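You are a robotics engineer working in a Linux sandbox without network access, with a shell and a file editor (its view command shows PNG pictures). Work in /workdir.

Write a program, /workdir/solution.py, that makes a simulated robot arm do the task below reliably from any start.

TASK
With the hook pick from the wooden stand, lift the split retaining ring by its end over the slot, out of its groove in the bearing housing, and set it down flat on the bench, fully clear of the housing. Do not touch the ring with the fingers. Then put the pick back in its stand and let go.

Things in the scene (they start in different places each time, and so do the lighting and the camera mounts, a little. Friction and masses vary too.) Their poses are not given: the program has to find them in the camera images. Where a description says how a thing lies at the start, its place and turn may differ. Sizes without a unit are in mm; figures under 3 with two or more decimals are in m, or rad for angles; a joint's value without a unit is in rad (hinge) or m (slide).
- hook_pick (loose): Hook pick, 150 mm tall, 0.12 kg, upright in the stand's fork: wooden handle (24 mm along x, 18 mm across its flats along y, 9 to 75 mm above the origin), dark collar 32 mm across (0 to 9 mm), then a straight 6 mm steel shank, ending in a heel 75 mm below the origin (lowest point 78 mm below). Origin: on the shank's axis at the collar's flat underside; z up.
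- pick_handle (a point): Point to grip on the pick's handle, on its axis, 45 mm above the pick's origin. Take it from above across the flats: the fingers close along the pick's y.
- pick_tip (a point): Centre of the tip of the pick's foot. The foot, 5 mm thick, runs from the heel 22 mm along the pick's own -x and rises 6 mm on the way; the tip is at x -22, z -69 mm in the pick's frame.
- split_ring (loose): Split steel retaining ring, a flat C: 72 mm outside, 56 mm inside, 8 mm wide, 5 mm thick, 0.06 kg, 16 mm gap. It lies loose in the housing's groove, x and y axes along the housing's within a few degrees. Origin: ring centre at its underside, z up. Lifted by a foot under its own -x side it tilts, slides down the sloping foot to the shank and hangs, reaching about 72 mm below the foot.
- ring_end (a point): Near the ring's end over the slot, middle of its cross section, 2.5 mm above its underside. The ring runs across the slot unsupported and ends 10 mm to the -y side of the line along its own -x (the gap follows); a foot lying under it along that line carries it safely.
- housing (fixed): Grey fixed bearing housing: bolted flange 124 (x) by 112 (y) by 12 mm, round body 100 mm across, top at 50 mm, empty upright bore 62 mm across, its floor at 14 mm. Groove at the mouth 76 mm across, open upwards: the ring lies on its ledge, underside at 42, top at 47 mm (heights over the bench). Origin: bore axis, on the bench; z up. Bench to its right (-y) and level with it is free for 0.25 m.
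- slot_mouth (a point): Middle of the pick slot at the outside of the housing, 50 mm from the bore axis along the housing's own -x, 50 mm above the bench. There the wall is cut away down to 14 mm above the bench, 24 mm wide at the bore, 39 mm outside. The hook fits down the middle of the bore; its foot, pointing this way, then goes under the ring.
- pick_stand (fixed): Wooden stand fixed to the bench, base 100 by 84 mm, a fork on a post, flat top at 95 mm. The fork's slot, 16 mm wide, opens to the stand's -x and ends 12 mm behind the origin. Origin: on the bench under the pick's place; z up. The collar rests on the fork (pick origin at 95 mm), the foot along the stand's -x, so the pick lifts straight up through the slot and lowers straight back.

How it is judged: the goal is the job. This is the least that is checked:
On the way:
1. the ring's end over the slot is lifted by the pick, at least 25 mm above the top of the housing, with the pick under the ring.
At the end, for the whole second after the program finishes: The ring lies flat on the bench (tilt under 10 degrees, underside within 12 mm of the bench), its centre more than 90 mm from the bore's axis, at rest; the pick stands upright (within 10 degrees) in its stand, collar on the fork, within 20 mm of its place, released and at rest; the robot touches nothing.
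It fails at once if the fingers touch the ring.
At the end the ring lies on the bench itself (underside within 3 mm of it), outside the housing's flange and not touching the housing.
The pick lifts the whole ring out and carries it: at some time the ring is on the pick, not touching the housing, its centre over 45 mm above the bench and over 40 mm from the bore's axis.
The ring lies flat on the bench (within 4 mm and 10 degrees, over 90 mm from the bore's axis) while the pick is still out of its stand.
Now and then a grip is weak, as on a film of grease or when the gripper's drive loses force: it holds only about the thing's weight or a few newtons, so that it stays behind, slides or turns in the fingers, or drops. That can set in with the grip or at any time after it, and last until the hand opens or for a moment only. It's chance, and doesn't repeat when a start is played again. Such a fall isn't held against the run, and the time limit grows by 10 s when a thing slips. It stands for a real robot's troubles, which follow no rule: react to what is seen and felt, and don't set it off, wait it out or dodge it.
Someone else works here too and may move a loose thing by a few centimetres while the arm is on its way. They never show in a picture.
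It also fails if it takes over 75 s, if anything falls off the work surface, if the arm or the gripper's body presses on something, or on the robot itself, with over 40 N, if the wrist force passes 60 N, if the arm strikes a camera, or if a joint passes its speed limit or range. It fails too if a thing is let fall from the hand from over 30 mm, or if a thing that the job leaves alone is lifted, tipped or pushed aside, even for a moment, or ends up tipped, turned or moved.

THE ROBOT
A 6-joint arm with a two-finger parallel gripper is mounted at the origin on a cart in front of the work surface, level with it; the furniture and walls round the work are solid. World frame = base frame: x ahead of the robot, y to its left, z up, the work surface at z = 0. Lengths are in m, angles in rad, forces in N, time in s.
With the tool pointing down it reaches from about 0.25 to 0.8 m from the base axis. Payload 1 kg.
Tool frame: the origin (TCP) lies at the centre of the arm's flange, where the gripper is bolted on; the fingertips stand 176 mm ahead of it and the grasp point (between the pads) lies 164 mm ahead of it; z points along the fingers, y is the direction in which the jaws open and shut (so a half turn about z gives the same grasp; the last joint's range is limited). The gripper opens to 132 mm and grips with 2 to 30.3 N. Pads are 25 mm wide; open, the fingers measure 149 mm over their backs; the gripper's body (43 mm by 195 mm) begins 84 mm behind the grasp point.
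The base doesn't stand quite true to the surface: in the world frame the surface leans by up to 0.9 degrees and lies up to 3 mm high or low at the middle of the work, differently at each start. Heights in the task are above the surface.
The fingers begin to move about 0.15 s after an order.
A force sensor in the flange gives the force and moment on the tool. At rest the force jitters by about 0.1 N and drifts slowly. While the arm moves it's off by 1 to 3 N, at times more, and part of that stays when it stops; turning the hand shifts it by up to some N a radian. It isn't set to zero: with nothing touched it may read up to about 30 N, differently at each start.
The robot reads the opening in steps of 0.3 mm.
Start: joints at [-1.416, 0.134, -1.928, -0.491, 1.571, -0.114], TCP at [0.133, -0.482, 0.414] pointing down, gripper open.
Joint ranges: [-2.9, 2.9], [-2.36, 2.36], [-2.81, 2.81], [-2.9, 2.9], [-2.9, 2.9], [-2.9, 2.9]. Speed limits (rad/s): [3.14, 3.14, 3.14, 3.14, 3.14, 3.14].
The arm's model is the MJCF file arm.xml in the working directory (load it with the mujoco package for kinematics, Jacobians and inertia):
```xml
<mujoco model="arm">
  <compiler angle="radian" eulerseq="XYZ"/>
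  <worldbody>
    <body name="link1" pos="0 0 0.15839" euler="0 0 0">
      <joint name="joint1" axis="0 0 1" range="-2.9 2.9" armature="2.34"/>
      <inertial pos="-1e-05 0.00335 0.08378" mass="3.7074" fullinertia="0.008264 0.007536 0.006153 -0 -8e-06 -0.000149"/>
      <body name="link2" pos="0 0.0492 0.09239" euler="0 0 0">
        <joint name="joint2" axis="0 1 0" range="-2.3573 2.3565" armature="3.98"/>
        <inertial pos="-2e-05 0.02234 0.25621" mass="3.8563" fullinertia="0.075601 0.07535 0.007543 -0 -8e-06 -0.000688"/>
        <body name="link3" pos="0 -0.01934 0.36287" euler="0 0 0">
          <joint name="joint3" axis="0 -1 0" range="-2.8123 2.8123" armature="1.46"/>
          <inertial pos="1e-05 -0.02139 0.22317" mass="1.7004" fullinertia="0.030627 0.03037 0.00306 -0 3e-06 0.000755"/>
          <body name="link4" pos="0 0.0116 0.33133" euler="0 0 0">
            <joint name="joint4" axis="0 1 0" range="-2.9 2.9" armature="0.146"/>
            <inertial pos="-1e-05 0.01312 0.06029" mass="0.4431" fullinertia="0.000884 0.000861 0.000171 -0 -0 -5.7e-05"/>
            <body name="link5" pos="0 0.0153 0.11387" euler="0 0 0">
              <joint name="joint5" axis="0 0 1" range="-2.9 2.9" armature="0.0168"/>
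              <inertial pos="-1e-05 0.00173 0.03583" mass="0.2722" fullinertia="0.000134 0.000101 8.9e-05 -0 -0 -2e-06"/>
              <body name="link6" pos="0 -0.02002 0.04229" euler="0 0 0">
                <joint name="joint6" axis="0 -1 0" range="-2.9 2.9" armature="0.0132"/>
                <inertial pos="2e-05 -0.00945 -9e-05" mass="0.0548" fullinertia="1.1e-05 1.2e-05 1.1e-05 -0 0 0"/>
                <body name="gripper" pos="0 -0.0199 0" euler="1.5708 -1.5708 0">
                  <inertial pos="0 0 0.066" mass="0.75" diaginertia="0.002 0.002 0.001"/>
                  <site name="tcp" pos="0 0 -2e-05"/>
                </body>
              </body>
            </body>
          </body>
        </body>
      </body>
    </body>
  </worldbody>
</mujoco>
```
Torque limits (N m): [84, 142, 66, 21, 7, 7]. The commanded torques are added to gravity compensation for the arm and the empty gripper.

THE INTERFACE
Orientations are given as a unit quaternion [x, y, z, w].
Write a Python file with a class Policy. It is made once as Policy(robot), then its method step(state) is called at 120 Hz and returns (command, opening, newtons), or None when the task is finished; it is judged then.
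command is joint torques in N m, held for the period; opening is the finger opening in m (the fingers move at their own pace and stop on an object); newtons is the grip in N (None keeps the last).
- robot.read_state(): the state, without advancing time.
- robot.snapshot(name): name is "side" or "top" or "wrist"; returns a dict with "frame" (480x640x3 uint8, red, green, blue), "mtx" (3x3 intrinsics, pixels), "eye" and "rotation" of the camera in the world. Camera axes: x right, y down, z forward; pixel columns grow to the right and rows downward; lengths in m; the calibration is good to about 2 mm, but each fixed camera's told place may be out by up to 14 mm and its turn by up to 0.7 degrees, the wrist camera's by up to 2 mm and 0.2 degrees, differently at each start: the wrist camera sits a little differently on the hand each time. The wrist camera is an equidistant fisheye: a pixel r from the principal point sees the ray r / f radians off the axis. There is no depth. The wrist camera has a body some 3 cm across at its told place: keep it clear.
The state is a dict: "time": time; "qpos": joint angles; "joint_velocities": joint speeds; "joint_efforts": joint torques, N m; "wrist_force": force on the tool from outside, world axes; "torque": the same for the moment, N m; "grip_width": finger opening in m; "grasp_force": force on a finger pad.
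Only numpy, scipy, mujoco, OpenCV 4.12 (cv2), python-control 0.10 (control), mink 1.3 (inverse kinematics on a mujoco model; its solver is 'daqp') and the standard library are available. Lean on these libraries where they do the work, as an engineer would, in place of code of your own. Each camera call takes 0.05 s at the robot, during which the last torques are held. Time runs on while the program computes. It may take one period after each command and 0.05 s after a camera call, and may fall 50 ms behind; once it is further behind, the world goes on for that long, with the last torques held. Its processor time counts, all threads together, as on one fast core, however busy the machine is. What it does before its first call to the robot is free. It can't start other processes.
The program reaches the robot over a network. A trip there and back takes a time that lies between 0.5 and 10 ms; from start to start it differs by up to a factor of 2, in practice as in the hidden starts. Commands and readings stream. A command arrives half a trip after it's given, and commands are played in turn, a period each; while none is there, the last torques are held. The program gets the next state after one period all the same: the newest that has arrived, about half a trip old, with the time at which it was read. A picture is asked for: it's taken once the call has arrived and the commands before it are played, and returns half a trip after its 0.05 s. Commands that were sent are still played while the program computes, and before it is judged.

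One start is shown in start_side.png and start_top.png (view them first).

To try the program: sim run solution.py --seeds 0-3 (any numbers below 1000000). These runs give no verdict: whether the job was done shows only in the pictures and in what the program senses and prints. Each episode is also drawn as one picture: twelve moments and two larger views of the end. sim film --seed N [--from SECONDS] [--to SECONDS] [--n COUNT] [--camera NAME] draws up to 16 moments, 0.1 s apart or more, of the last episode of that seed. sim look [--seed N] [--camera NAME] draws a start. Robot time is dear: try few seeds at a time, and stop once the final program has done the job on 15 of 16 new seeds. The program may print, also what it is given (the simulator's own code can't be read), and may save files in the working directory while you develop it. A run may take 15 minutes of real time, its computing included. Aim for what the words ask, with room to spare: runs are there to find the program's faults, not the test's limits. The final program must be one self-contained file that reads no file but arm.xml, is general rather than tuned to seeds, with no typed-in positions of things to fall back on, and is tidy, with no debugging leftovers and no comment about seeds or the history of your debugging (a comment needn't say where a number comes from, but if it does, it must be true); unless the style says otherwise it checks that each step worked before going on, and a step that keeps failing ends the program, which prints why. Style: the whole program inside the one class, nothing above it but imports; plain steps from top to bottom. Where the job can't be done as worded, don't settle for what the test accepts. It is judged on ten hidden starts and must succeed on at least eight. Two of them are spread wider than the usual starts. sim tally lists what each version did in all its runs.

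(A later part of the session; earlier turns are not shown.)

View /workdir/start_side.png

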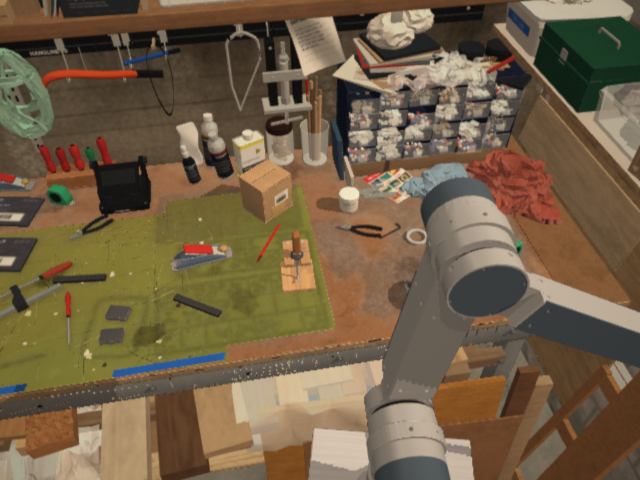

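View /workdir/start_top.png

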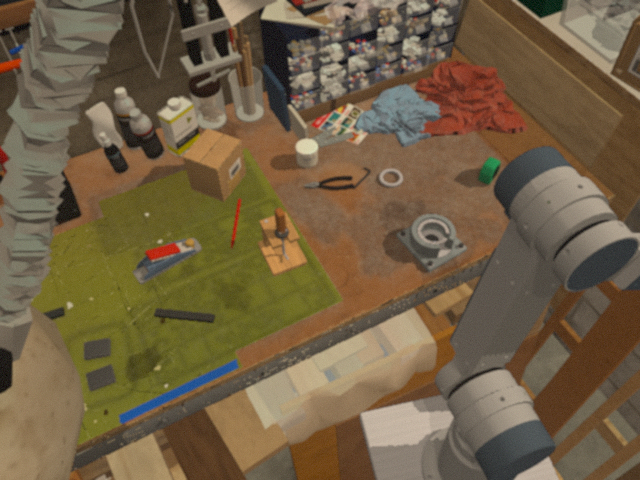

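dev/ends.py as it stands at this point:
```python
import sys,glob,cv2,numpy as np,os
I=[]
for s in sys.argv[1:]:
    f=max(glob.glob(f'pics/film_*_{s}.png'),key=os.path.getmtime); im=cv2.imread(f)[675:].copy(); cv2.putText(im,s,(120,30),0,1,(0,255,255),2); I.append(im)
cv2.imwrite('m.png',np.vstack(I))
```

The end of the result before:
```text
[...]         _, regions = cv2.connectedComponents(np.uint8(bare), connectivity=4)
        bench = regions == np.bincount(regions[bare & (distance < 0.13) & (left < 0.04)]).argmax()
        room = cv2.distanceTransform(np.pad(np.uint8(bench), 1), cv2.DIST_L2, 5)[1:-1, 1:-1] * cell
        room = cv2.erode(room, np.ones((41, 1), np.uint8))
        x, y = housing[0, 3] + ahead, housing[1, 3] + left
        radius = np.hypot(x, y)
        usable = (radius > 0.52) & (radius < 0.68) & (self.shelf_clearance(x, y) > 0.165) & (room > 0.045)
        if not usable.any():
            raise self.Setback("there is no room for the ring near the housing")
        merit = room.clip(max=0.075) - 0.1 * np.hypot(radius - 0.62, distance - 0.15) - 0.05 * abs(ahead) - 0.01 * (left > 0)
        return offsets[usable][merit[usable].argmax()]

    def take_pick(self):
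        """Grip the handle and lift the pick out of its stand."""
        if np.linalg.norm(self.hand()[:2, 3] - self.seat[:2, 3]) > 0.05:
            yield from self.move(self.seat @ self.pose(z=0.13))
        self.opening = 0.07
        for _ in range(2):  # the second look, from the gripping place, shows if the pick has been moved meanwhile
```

```bash
cd /workdir && python -c "import ast;ast.parse(open('solution.py').read())" && md5sum solution.py && sim tally | tail -2 && sim run solution.py --seeds 500-503 && python dev/ends.py 500 501 502 503; sim tally | tail -1
```

View /workdir/m.png

```text
593af8551a065ff48097d3af0fa48fb1  solution.py
version 24, solution.py: 4 runs, on seeds 48,111,205,210; peak wrist force 4 N, highest fall 1 mm, largest shift of a thing to be left alone 0 mm
The program as it stands hasn't run.
seed 500: ran (50.26 s, 1.0 s of it while the program computed)
  peaks (forces smoothed over 0.04 s; joint_speed as a share of its limit): {'wrist_N': 3.19, 'joint_speed': 0.51}
  printed:
    The pick has shifted 2 mm in the fingers at 18.3 s
    Setback at 20.5 s: the grip is not sound
    Done: the ring lies on the bench and the pick is in its stand
seed 501: ran (35.7 s, 1.49 s of it while the program computed)
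  peaks (forces smoothed over 0.04 s; joint_speed as a share of its limit): {'wrist_N': 3.15, 'joint_speed': 0.52}
  printed:
    Done: the ring lies on the bench and the pick is in its stand
seed 502: ran (35.85 s, 0.94 s of it while the program computed)
  peaks (forces smoothed over 0.04 s; joint_speed as a share of its limit): {'wrist_N': 4.41, 'joint_speed': 0.52}
  printed:
    Done: the ring lies on the bench and the pick is in its stand
seed 503: ran (33.7 s, 1.3 s of it while the program computed)
  peaks (forces smoothed over 0.04 s; joint_speed as a share of its limit): {'wrist_N': 3.75, 'joint_speed': 0.55}
  printed:
    Done: the ring lies on the bench and the pick is in its stand
seed 500 drawn, picture: /workdir/pics/film_45_500.png
seed 501 drawn, picture: /workdir/pics/film_45_501.png
seed 502 drawn, picture: /workdir/pics/film_45_502.png
seed 503 drawn, picture: /workdir/pics/film_45_503.png
4 run
version 25, solution.py as it stands: 4 runs, on seeds 500-503; peak wrist force 4 N, highest fall 1 mm, largest shift of a thing to be left alone 0 mm
```

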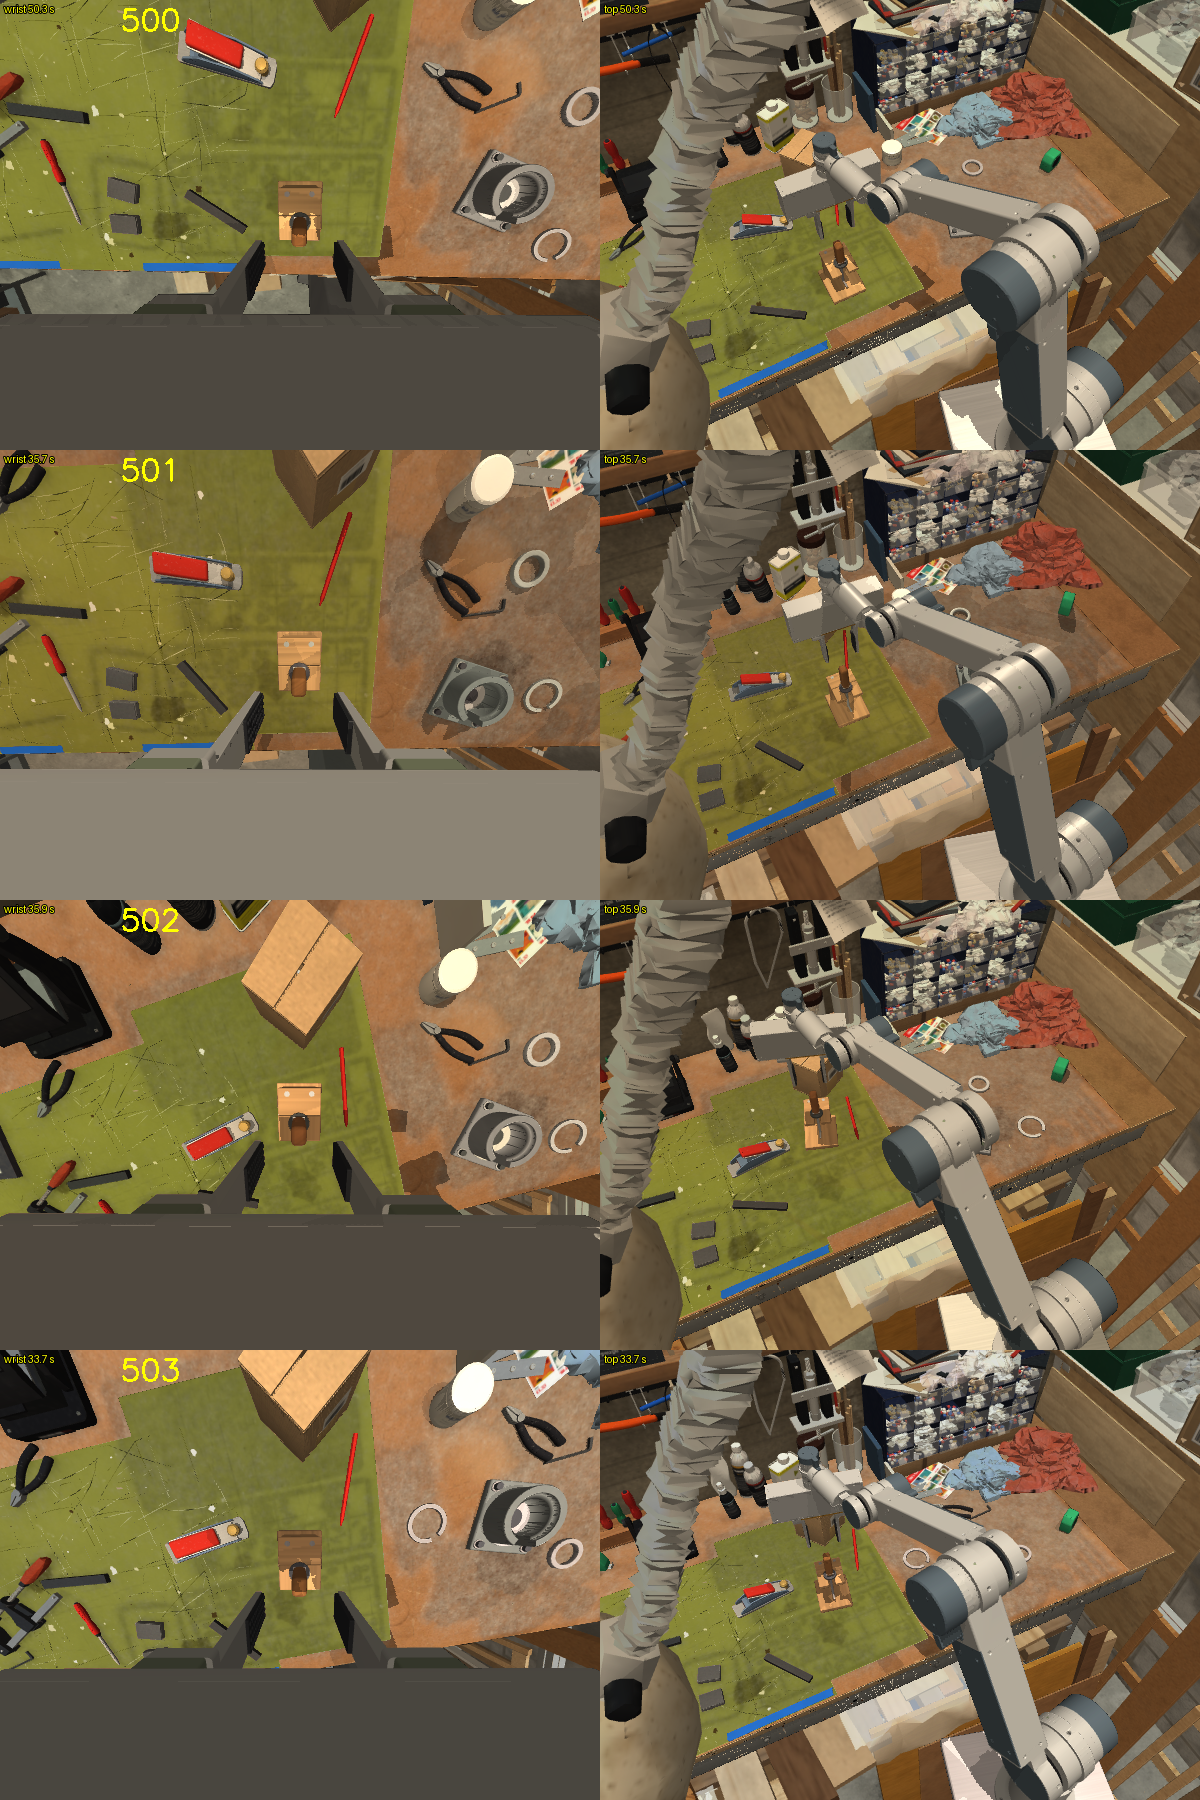

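```bash
cd /workdir && sim run solution.py --seeds 504-507 && python dev/ends.py 504 505 506 507; sim tally | tail -1
```

View /workdir/m.png

```text
seed 504: ran (36.45 s, 1.66 s of it while the program computed)
  peaks (forces smoothed over 0.04 s; joint_speed as a share of its limit): {'wrist_N': 4.01, 'joint_speed': 0.5}
  printed:
    Done: the ring lies on the bench and the pick is in its stand
seed 505: ran (37.06 s, 1.5 s of it while the program computed)
  peaks (forces smoothed over 0.04 s; joint_speed as a share of its limit): {'wrist_N': 4.01, 'joint_speed': 0.52}
  printed:
    Done: the ring lies on the bench and the pick is in its stand
seed 506: ran (35.27 s, 0.95 s of it while the program computed)
  peaks (forces smoothed over 0.04 s; joint_speed as a share of its limit): {'wrist_N': 3.48, 'joint_speed': 0.53}
  printed:
    Done: the ring lies on the bench and the pick is in its stand
seed 507: ran (36.22 s, 1.28 s of it while the program computed)
  peaks (forces smoothed over 0.04 s; joint_speed as a share of its limit): {'wrist_N': 3.8, 'joint_speed': 0.54}
  printed:
    Done: the ring lies on the bench and the pick is in its stand
seed 504 drawn, picture: /workdir/pics/film_49_504.png
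seed 505 drawn, picture: /workdir/pics/film_49_505.png
seed 506 drawn, picture: /workdir/pics/film_49_506.png
seed 507 drawn, picture: /workdir/pics/film_49_507.png
4 run
version 25, solution.py as it stands: 8 runs, on seeds 500-507; peak wrist force 4 N, highest fall 1 mm, largest shift of a thing to be left alone 0 mm
```

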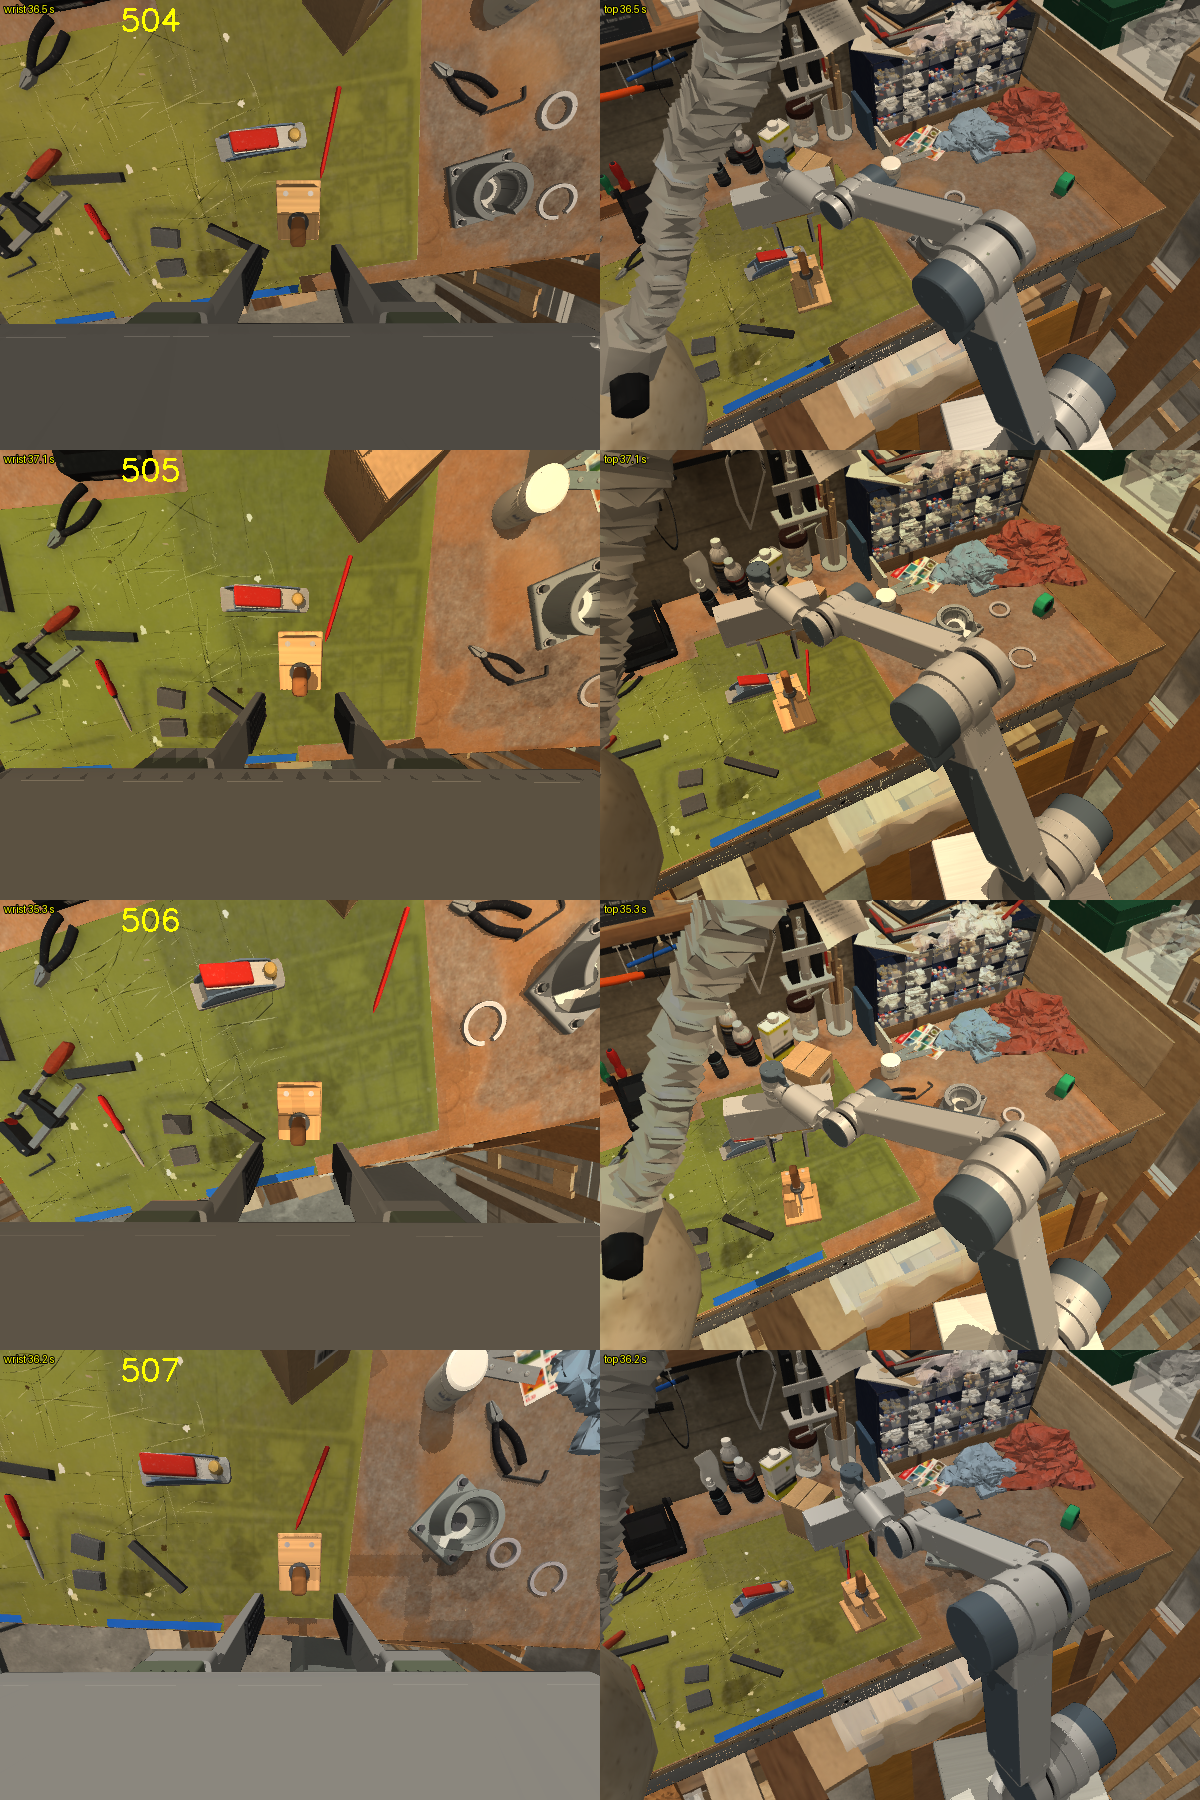

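```bash
cd /workdir && sim run solution.py --seeds 508-511 && python dev/ends.py 508 509 510 511; sim tally | tail -1
```

View /workdir/m.png

```text
seed 508: ran (34.99 s, 1.21 s of it while the program computed)
  peaks (forces smoothed over 0.04 s; joint_speed as a share of its limit): {'wrist_N': 3.8, 'joint_speed': 0.51}
  printed:
    Done: the ring lies on the bench and the pick is in its stand
seed 509: ran (35.5 s, 1.36 s of it while the program computed)
  peaks (forces smoothed over 0.04 s; joint_speed as a share of its limit): {'wrist_N': 3.7, 'joint_speed': 0.52}
  printed:
    Done: the ring lies on the bench and the pick is in its stand
seed 510: ran (35.57 s, 1.61 s of it while the program computed)
  peaks (forces smoothed over 0.04 s; joint_speed as a share of its limit): {'wrist_N': 3.4, 'joint_speed': 0.52}
  printed:
    Done: the ring lies on the bench and the pick is in its stand
seed 511: ran (40.25 s, 2.21 s of it while the program computed)
  peaks (forces smoothed over 0.04 s; joint_speed as a share of its limit): {'wrist_N': 3.97, 'joint_speed': 0.53}
  printed:
    The pick has shifted 10 mm in the fingers at 9.4 s
    Setback at 9.4 s: the grip is not sound
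    The pick has shifted 5 mm in the fingers at 10.3 s
    Done: the ring lies on the bench and the pick is in its stand
seed 508 drawn, picture: /workdir/pics/film_53_508.png
seed 509 drawn, picture: /workdir/pics/film_53_509.png
seed 510 drawn, picture: /workdir/pics/film_53_510.png
seed 511 drawn, picture: /workdir/pics/film_53_511.png
4 run
version 25, solution.py as it stands: 12 runs, on seeds 500-511; peak wrist force 4 N, highest fall 1 mm, largest shift of a thing to be left alone 0 mm
```

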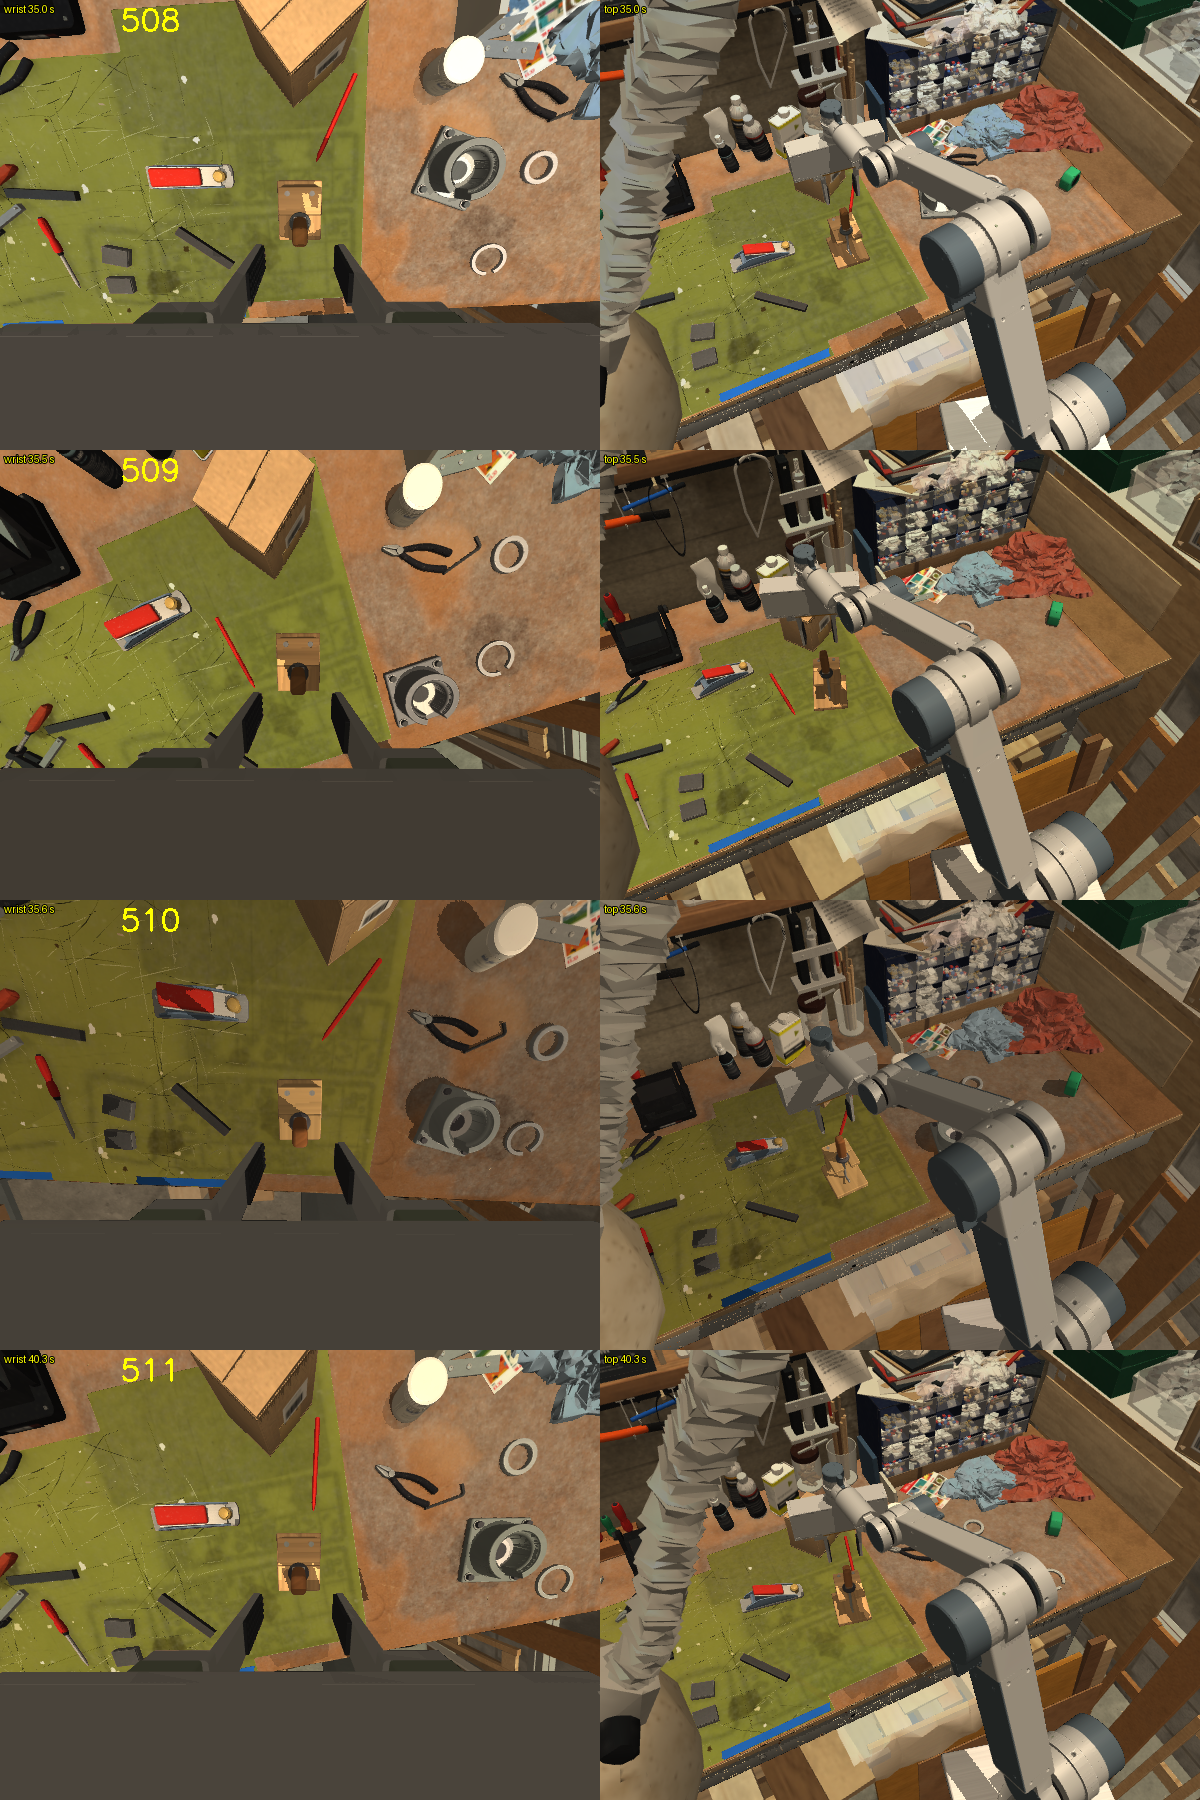

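```bash
cd /workdir && sim run solution.py --seeds 512-515 && python dev/ends.py 512 513 514 515; md5sum solution.py; sim tally
```

View /workdir/m.png

```text
seed 512: ran (34.85 s, 0.71 s of it while the program computed)
  peaks (forces smoothed over 0.04 s; joint_speed as a share of its limit): {'wrist_N': 3.64, 'joint_speed': 0.52}
  printed:
    Done: the ring lies on the bench and the pick is in its stand
seed 513: ran (35.34 s, 1.38 s of it while the program computed)
  peaks (forces smoothed over 0.04 s; joint_speed as a share of its limit): {'wrist_N': 3.8, 'joint_speed': 0.5}
  printed:
    Done: the ring lies on the bench and the pick is in its stand
seed 514: ran (36.57 s, 1.14 s of it while the program computed)
  peaks (forces smoothed over 0.04 s; joint_speed as a share of its limit): {'wrist_N': 4.33, 'joint_speed': 0.54}
  printed:
    Done: the ring lies on the bench and the pick is in its stand
seed 515: ran (36.88 s, 1.74 s of it while the program computed)
  peaks (forces smoothed over 0.04 s; joint_speed as a share of its limit): {'wrist_N': 3.22, 'joint_speed': 0.56}
  printed:
    Done: the ring lies on the bench and the pick is in its stand
seed 512 drawn, picture: /workdir/pics/film_57_512.png
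seed 513 drawn, picture: /workdir/pics/film_57_513.png
seed 514 drawn, picture: /workdir/pics/film_57_514.png
seed 515 drawn, picture: /workdir/pics/film_57_515.png
4 run
593af8551a065ff48097d3af0fa48fb1  solution.py
versions 1-13: 16 runs
version 14, dev/faulty.py: 1 runs, on seeds 7; peak wrist force 3 N, highest fall 12 mm, largest shift of a thing to be left alone 62 mm
version 15, dev/faulty.py: 1 runs, on seeds 6; peak wrist force 2 N, highest fall 101 mm, largest shift of a thing to be left alone 0 mm
version 16, dev/faulty.py: 1 runs, on seeds 9; peak wrist force 4 N, highest fall 21 mm, largest shift of a thing to be left alone 0 mm
version 17, dev/faulty.py: 1 runs, on seeds 10; peak wrist force 6 N, highest fall 529 mm, largest shift of a thing to be left alone 0 mm
version 18, dev/faulty.py: 1 runs, on seeds 11; peak wrist force 3 N, highest fall 90 mm, largest shift of a thing to be left alone 0 mm
version 19, dev/faulty.py: 1 runs, on seeds 12; peak wrist force 7 N, highest fall 15 mm, largest shift of a thing to be left alone 0 mm
version 20, dev/faulty.py: 1 runs, on seeds 12; peak wrist force 13 N, highest fall 26 mm, largest shift of a thing to be left alone 0 mm
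version 21, dev/faulty.py: 1 runs, on seeds 12; peak wrist force 4 N, highest fall 15 mm, largest shift of a thing to be left alone 0 mm
version 22, dev/faulty.py: 1 runs, on seeds 12; peak wrist force 4 N, highest fall 14 mm, largest shift of a thing to be left alone 0 mm
version 23, solution.py: 12 runs, on seeds 100-111; peak wrist force 4 N, highest fall 1 mm, largest shift of a thing to be left alone 0 mm
version 24, solution.py: 4 runs, on seeds 48,111,205,210; peak wrist force 4 N, highest fall 1 mm, largest shift of a thing to be left alone 0 mm
version 25, solution.py as it stands: 16 runs, on seeds 500-515; peak wrist force 4 N, highest fall 1 mm, largest shift of a thing to be left alone 0 mm
```

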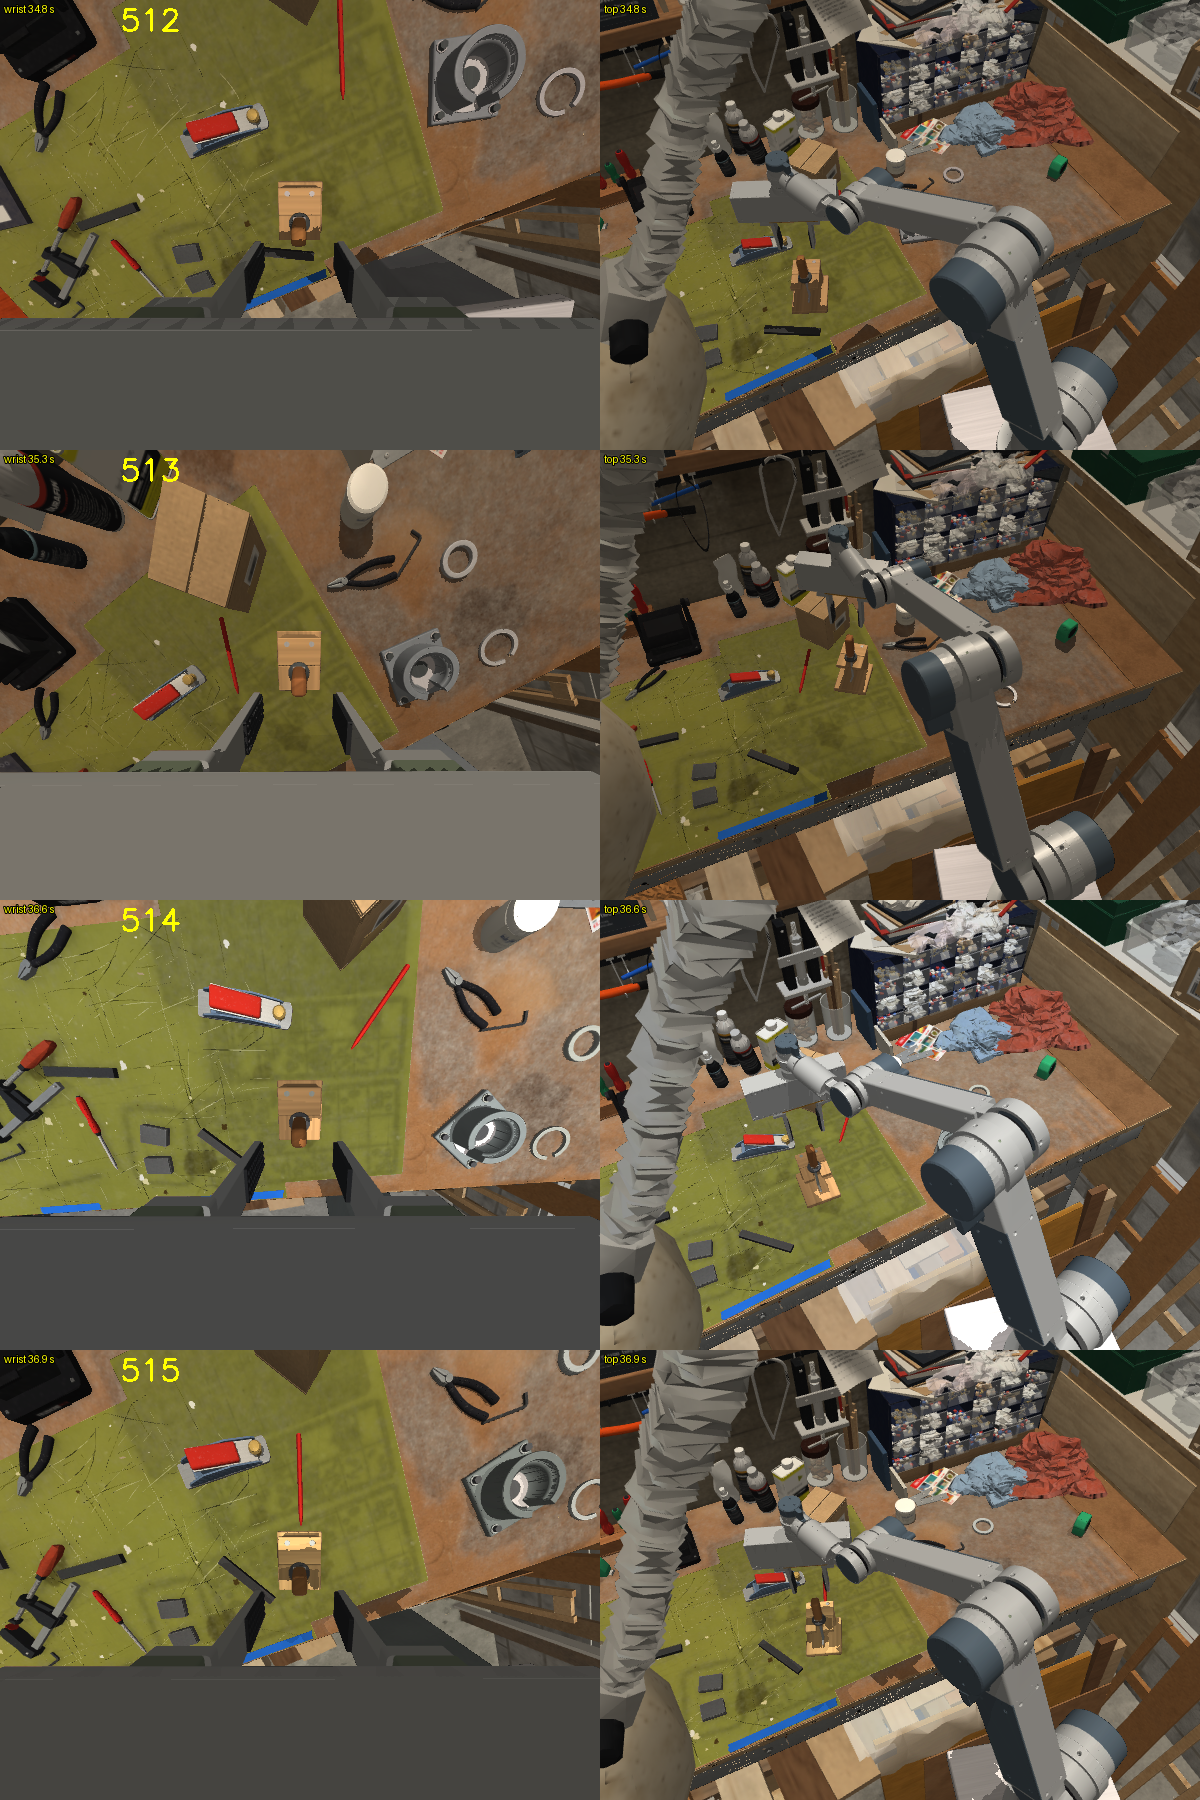

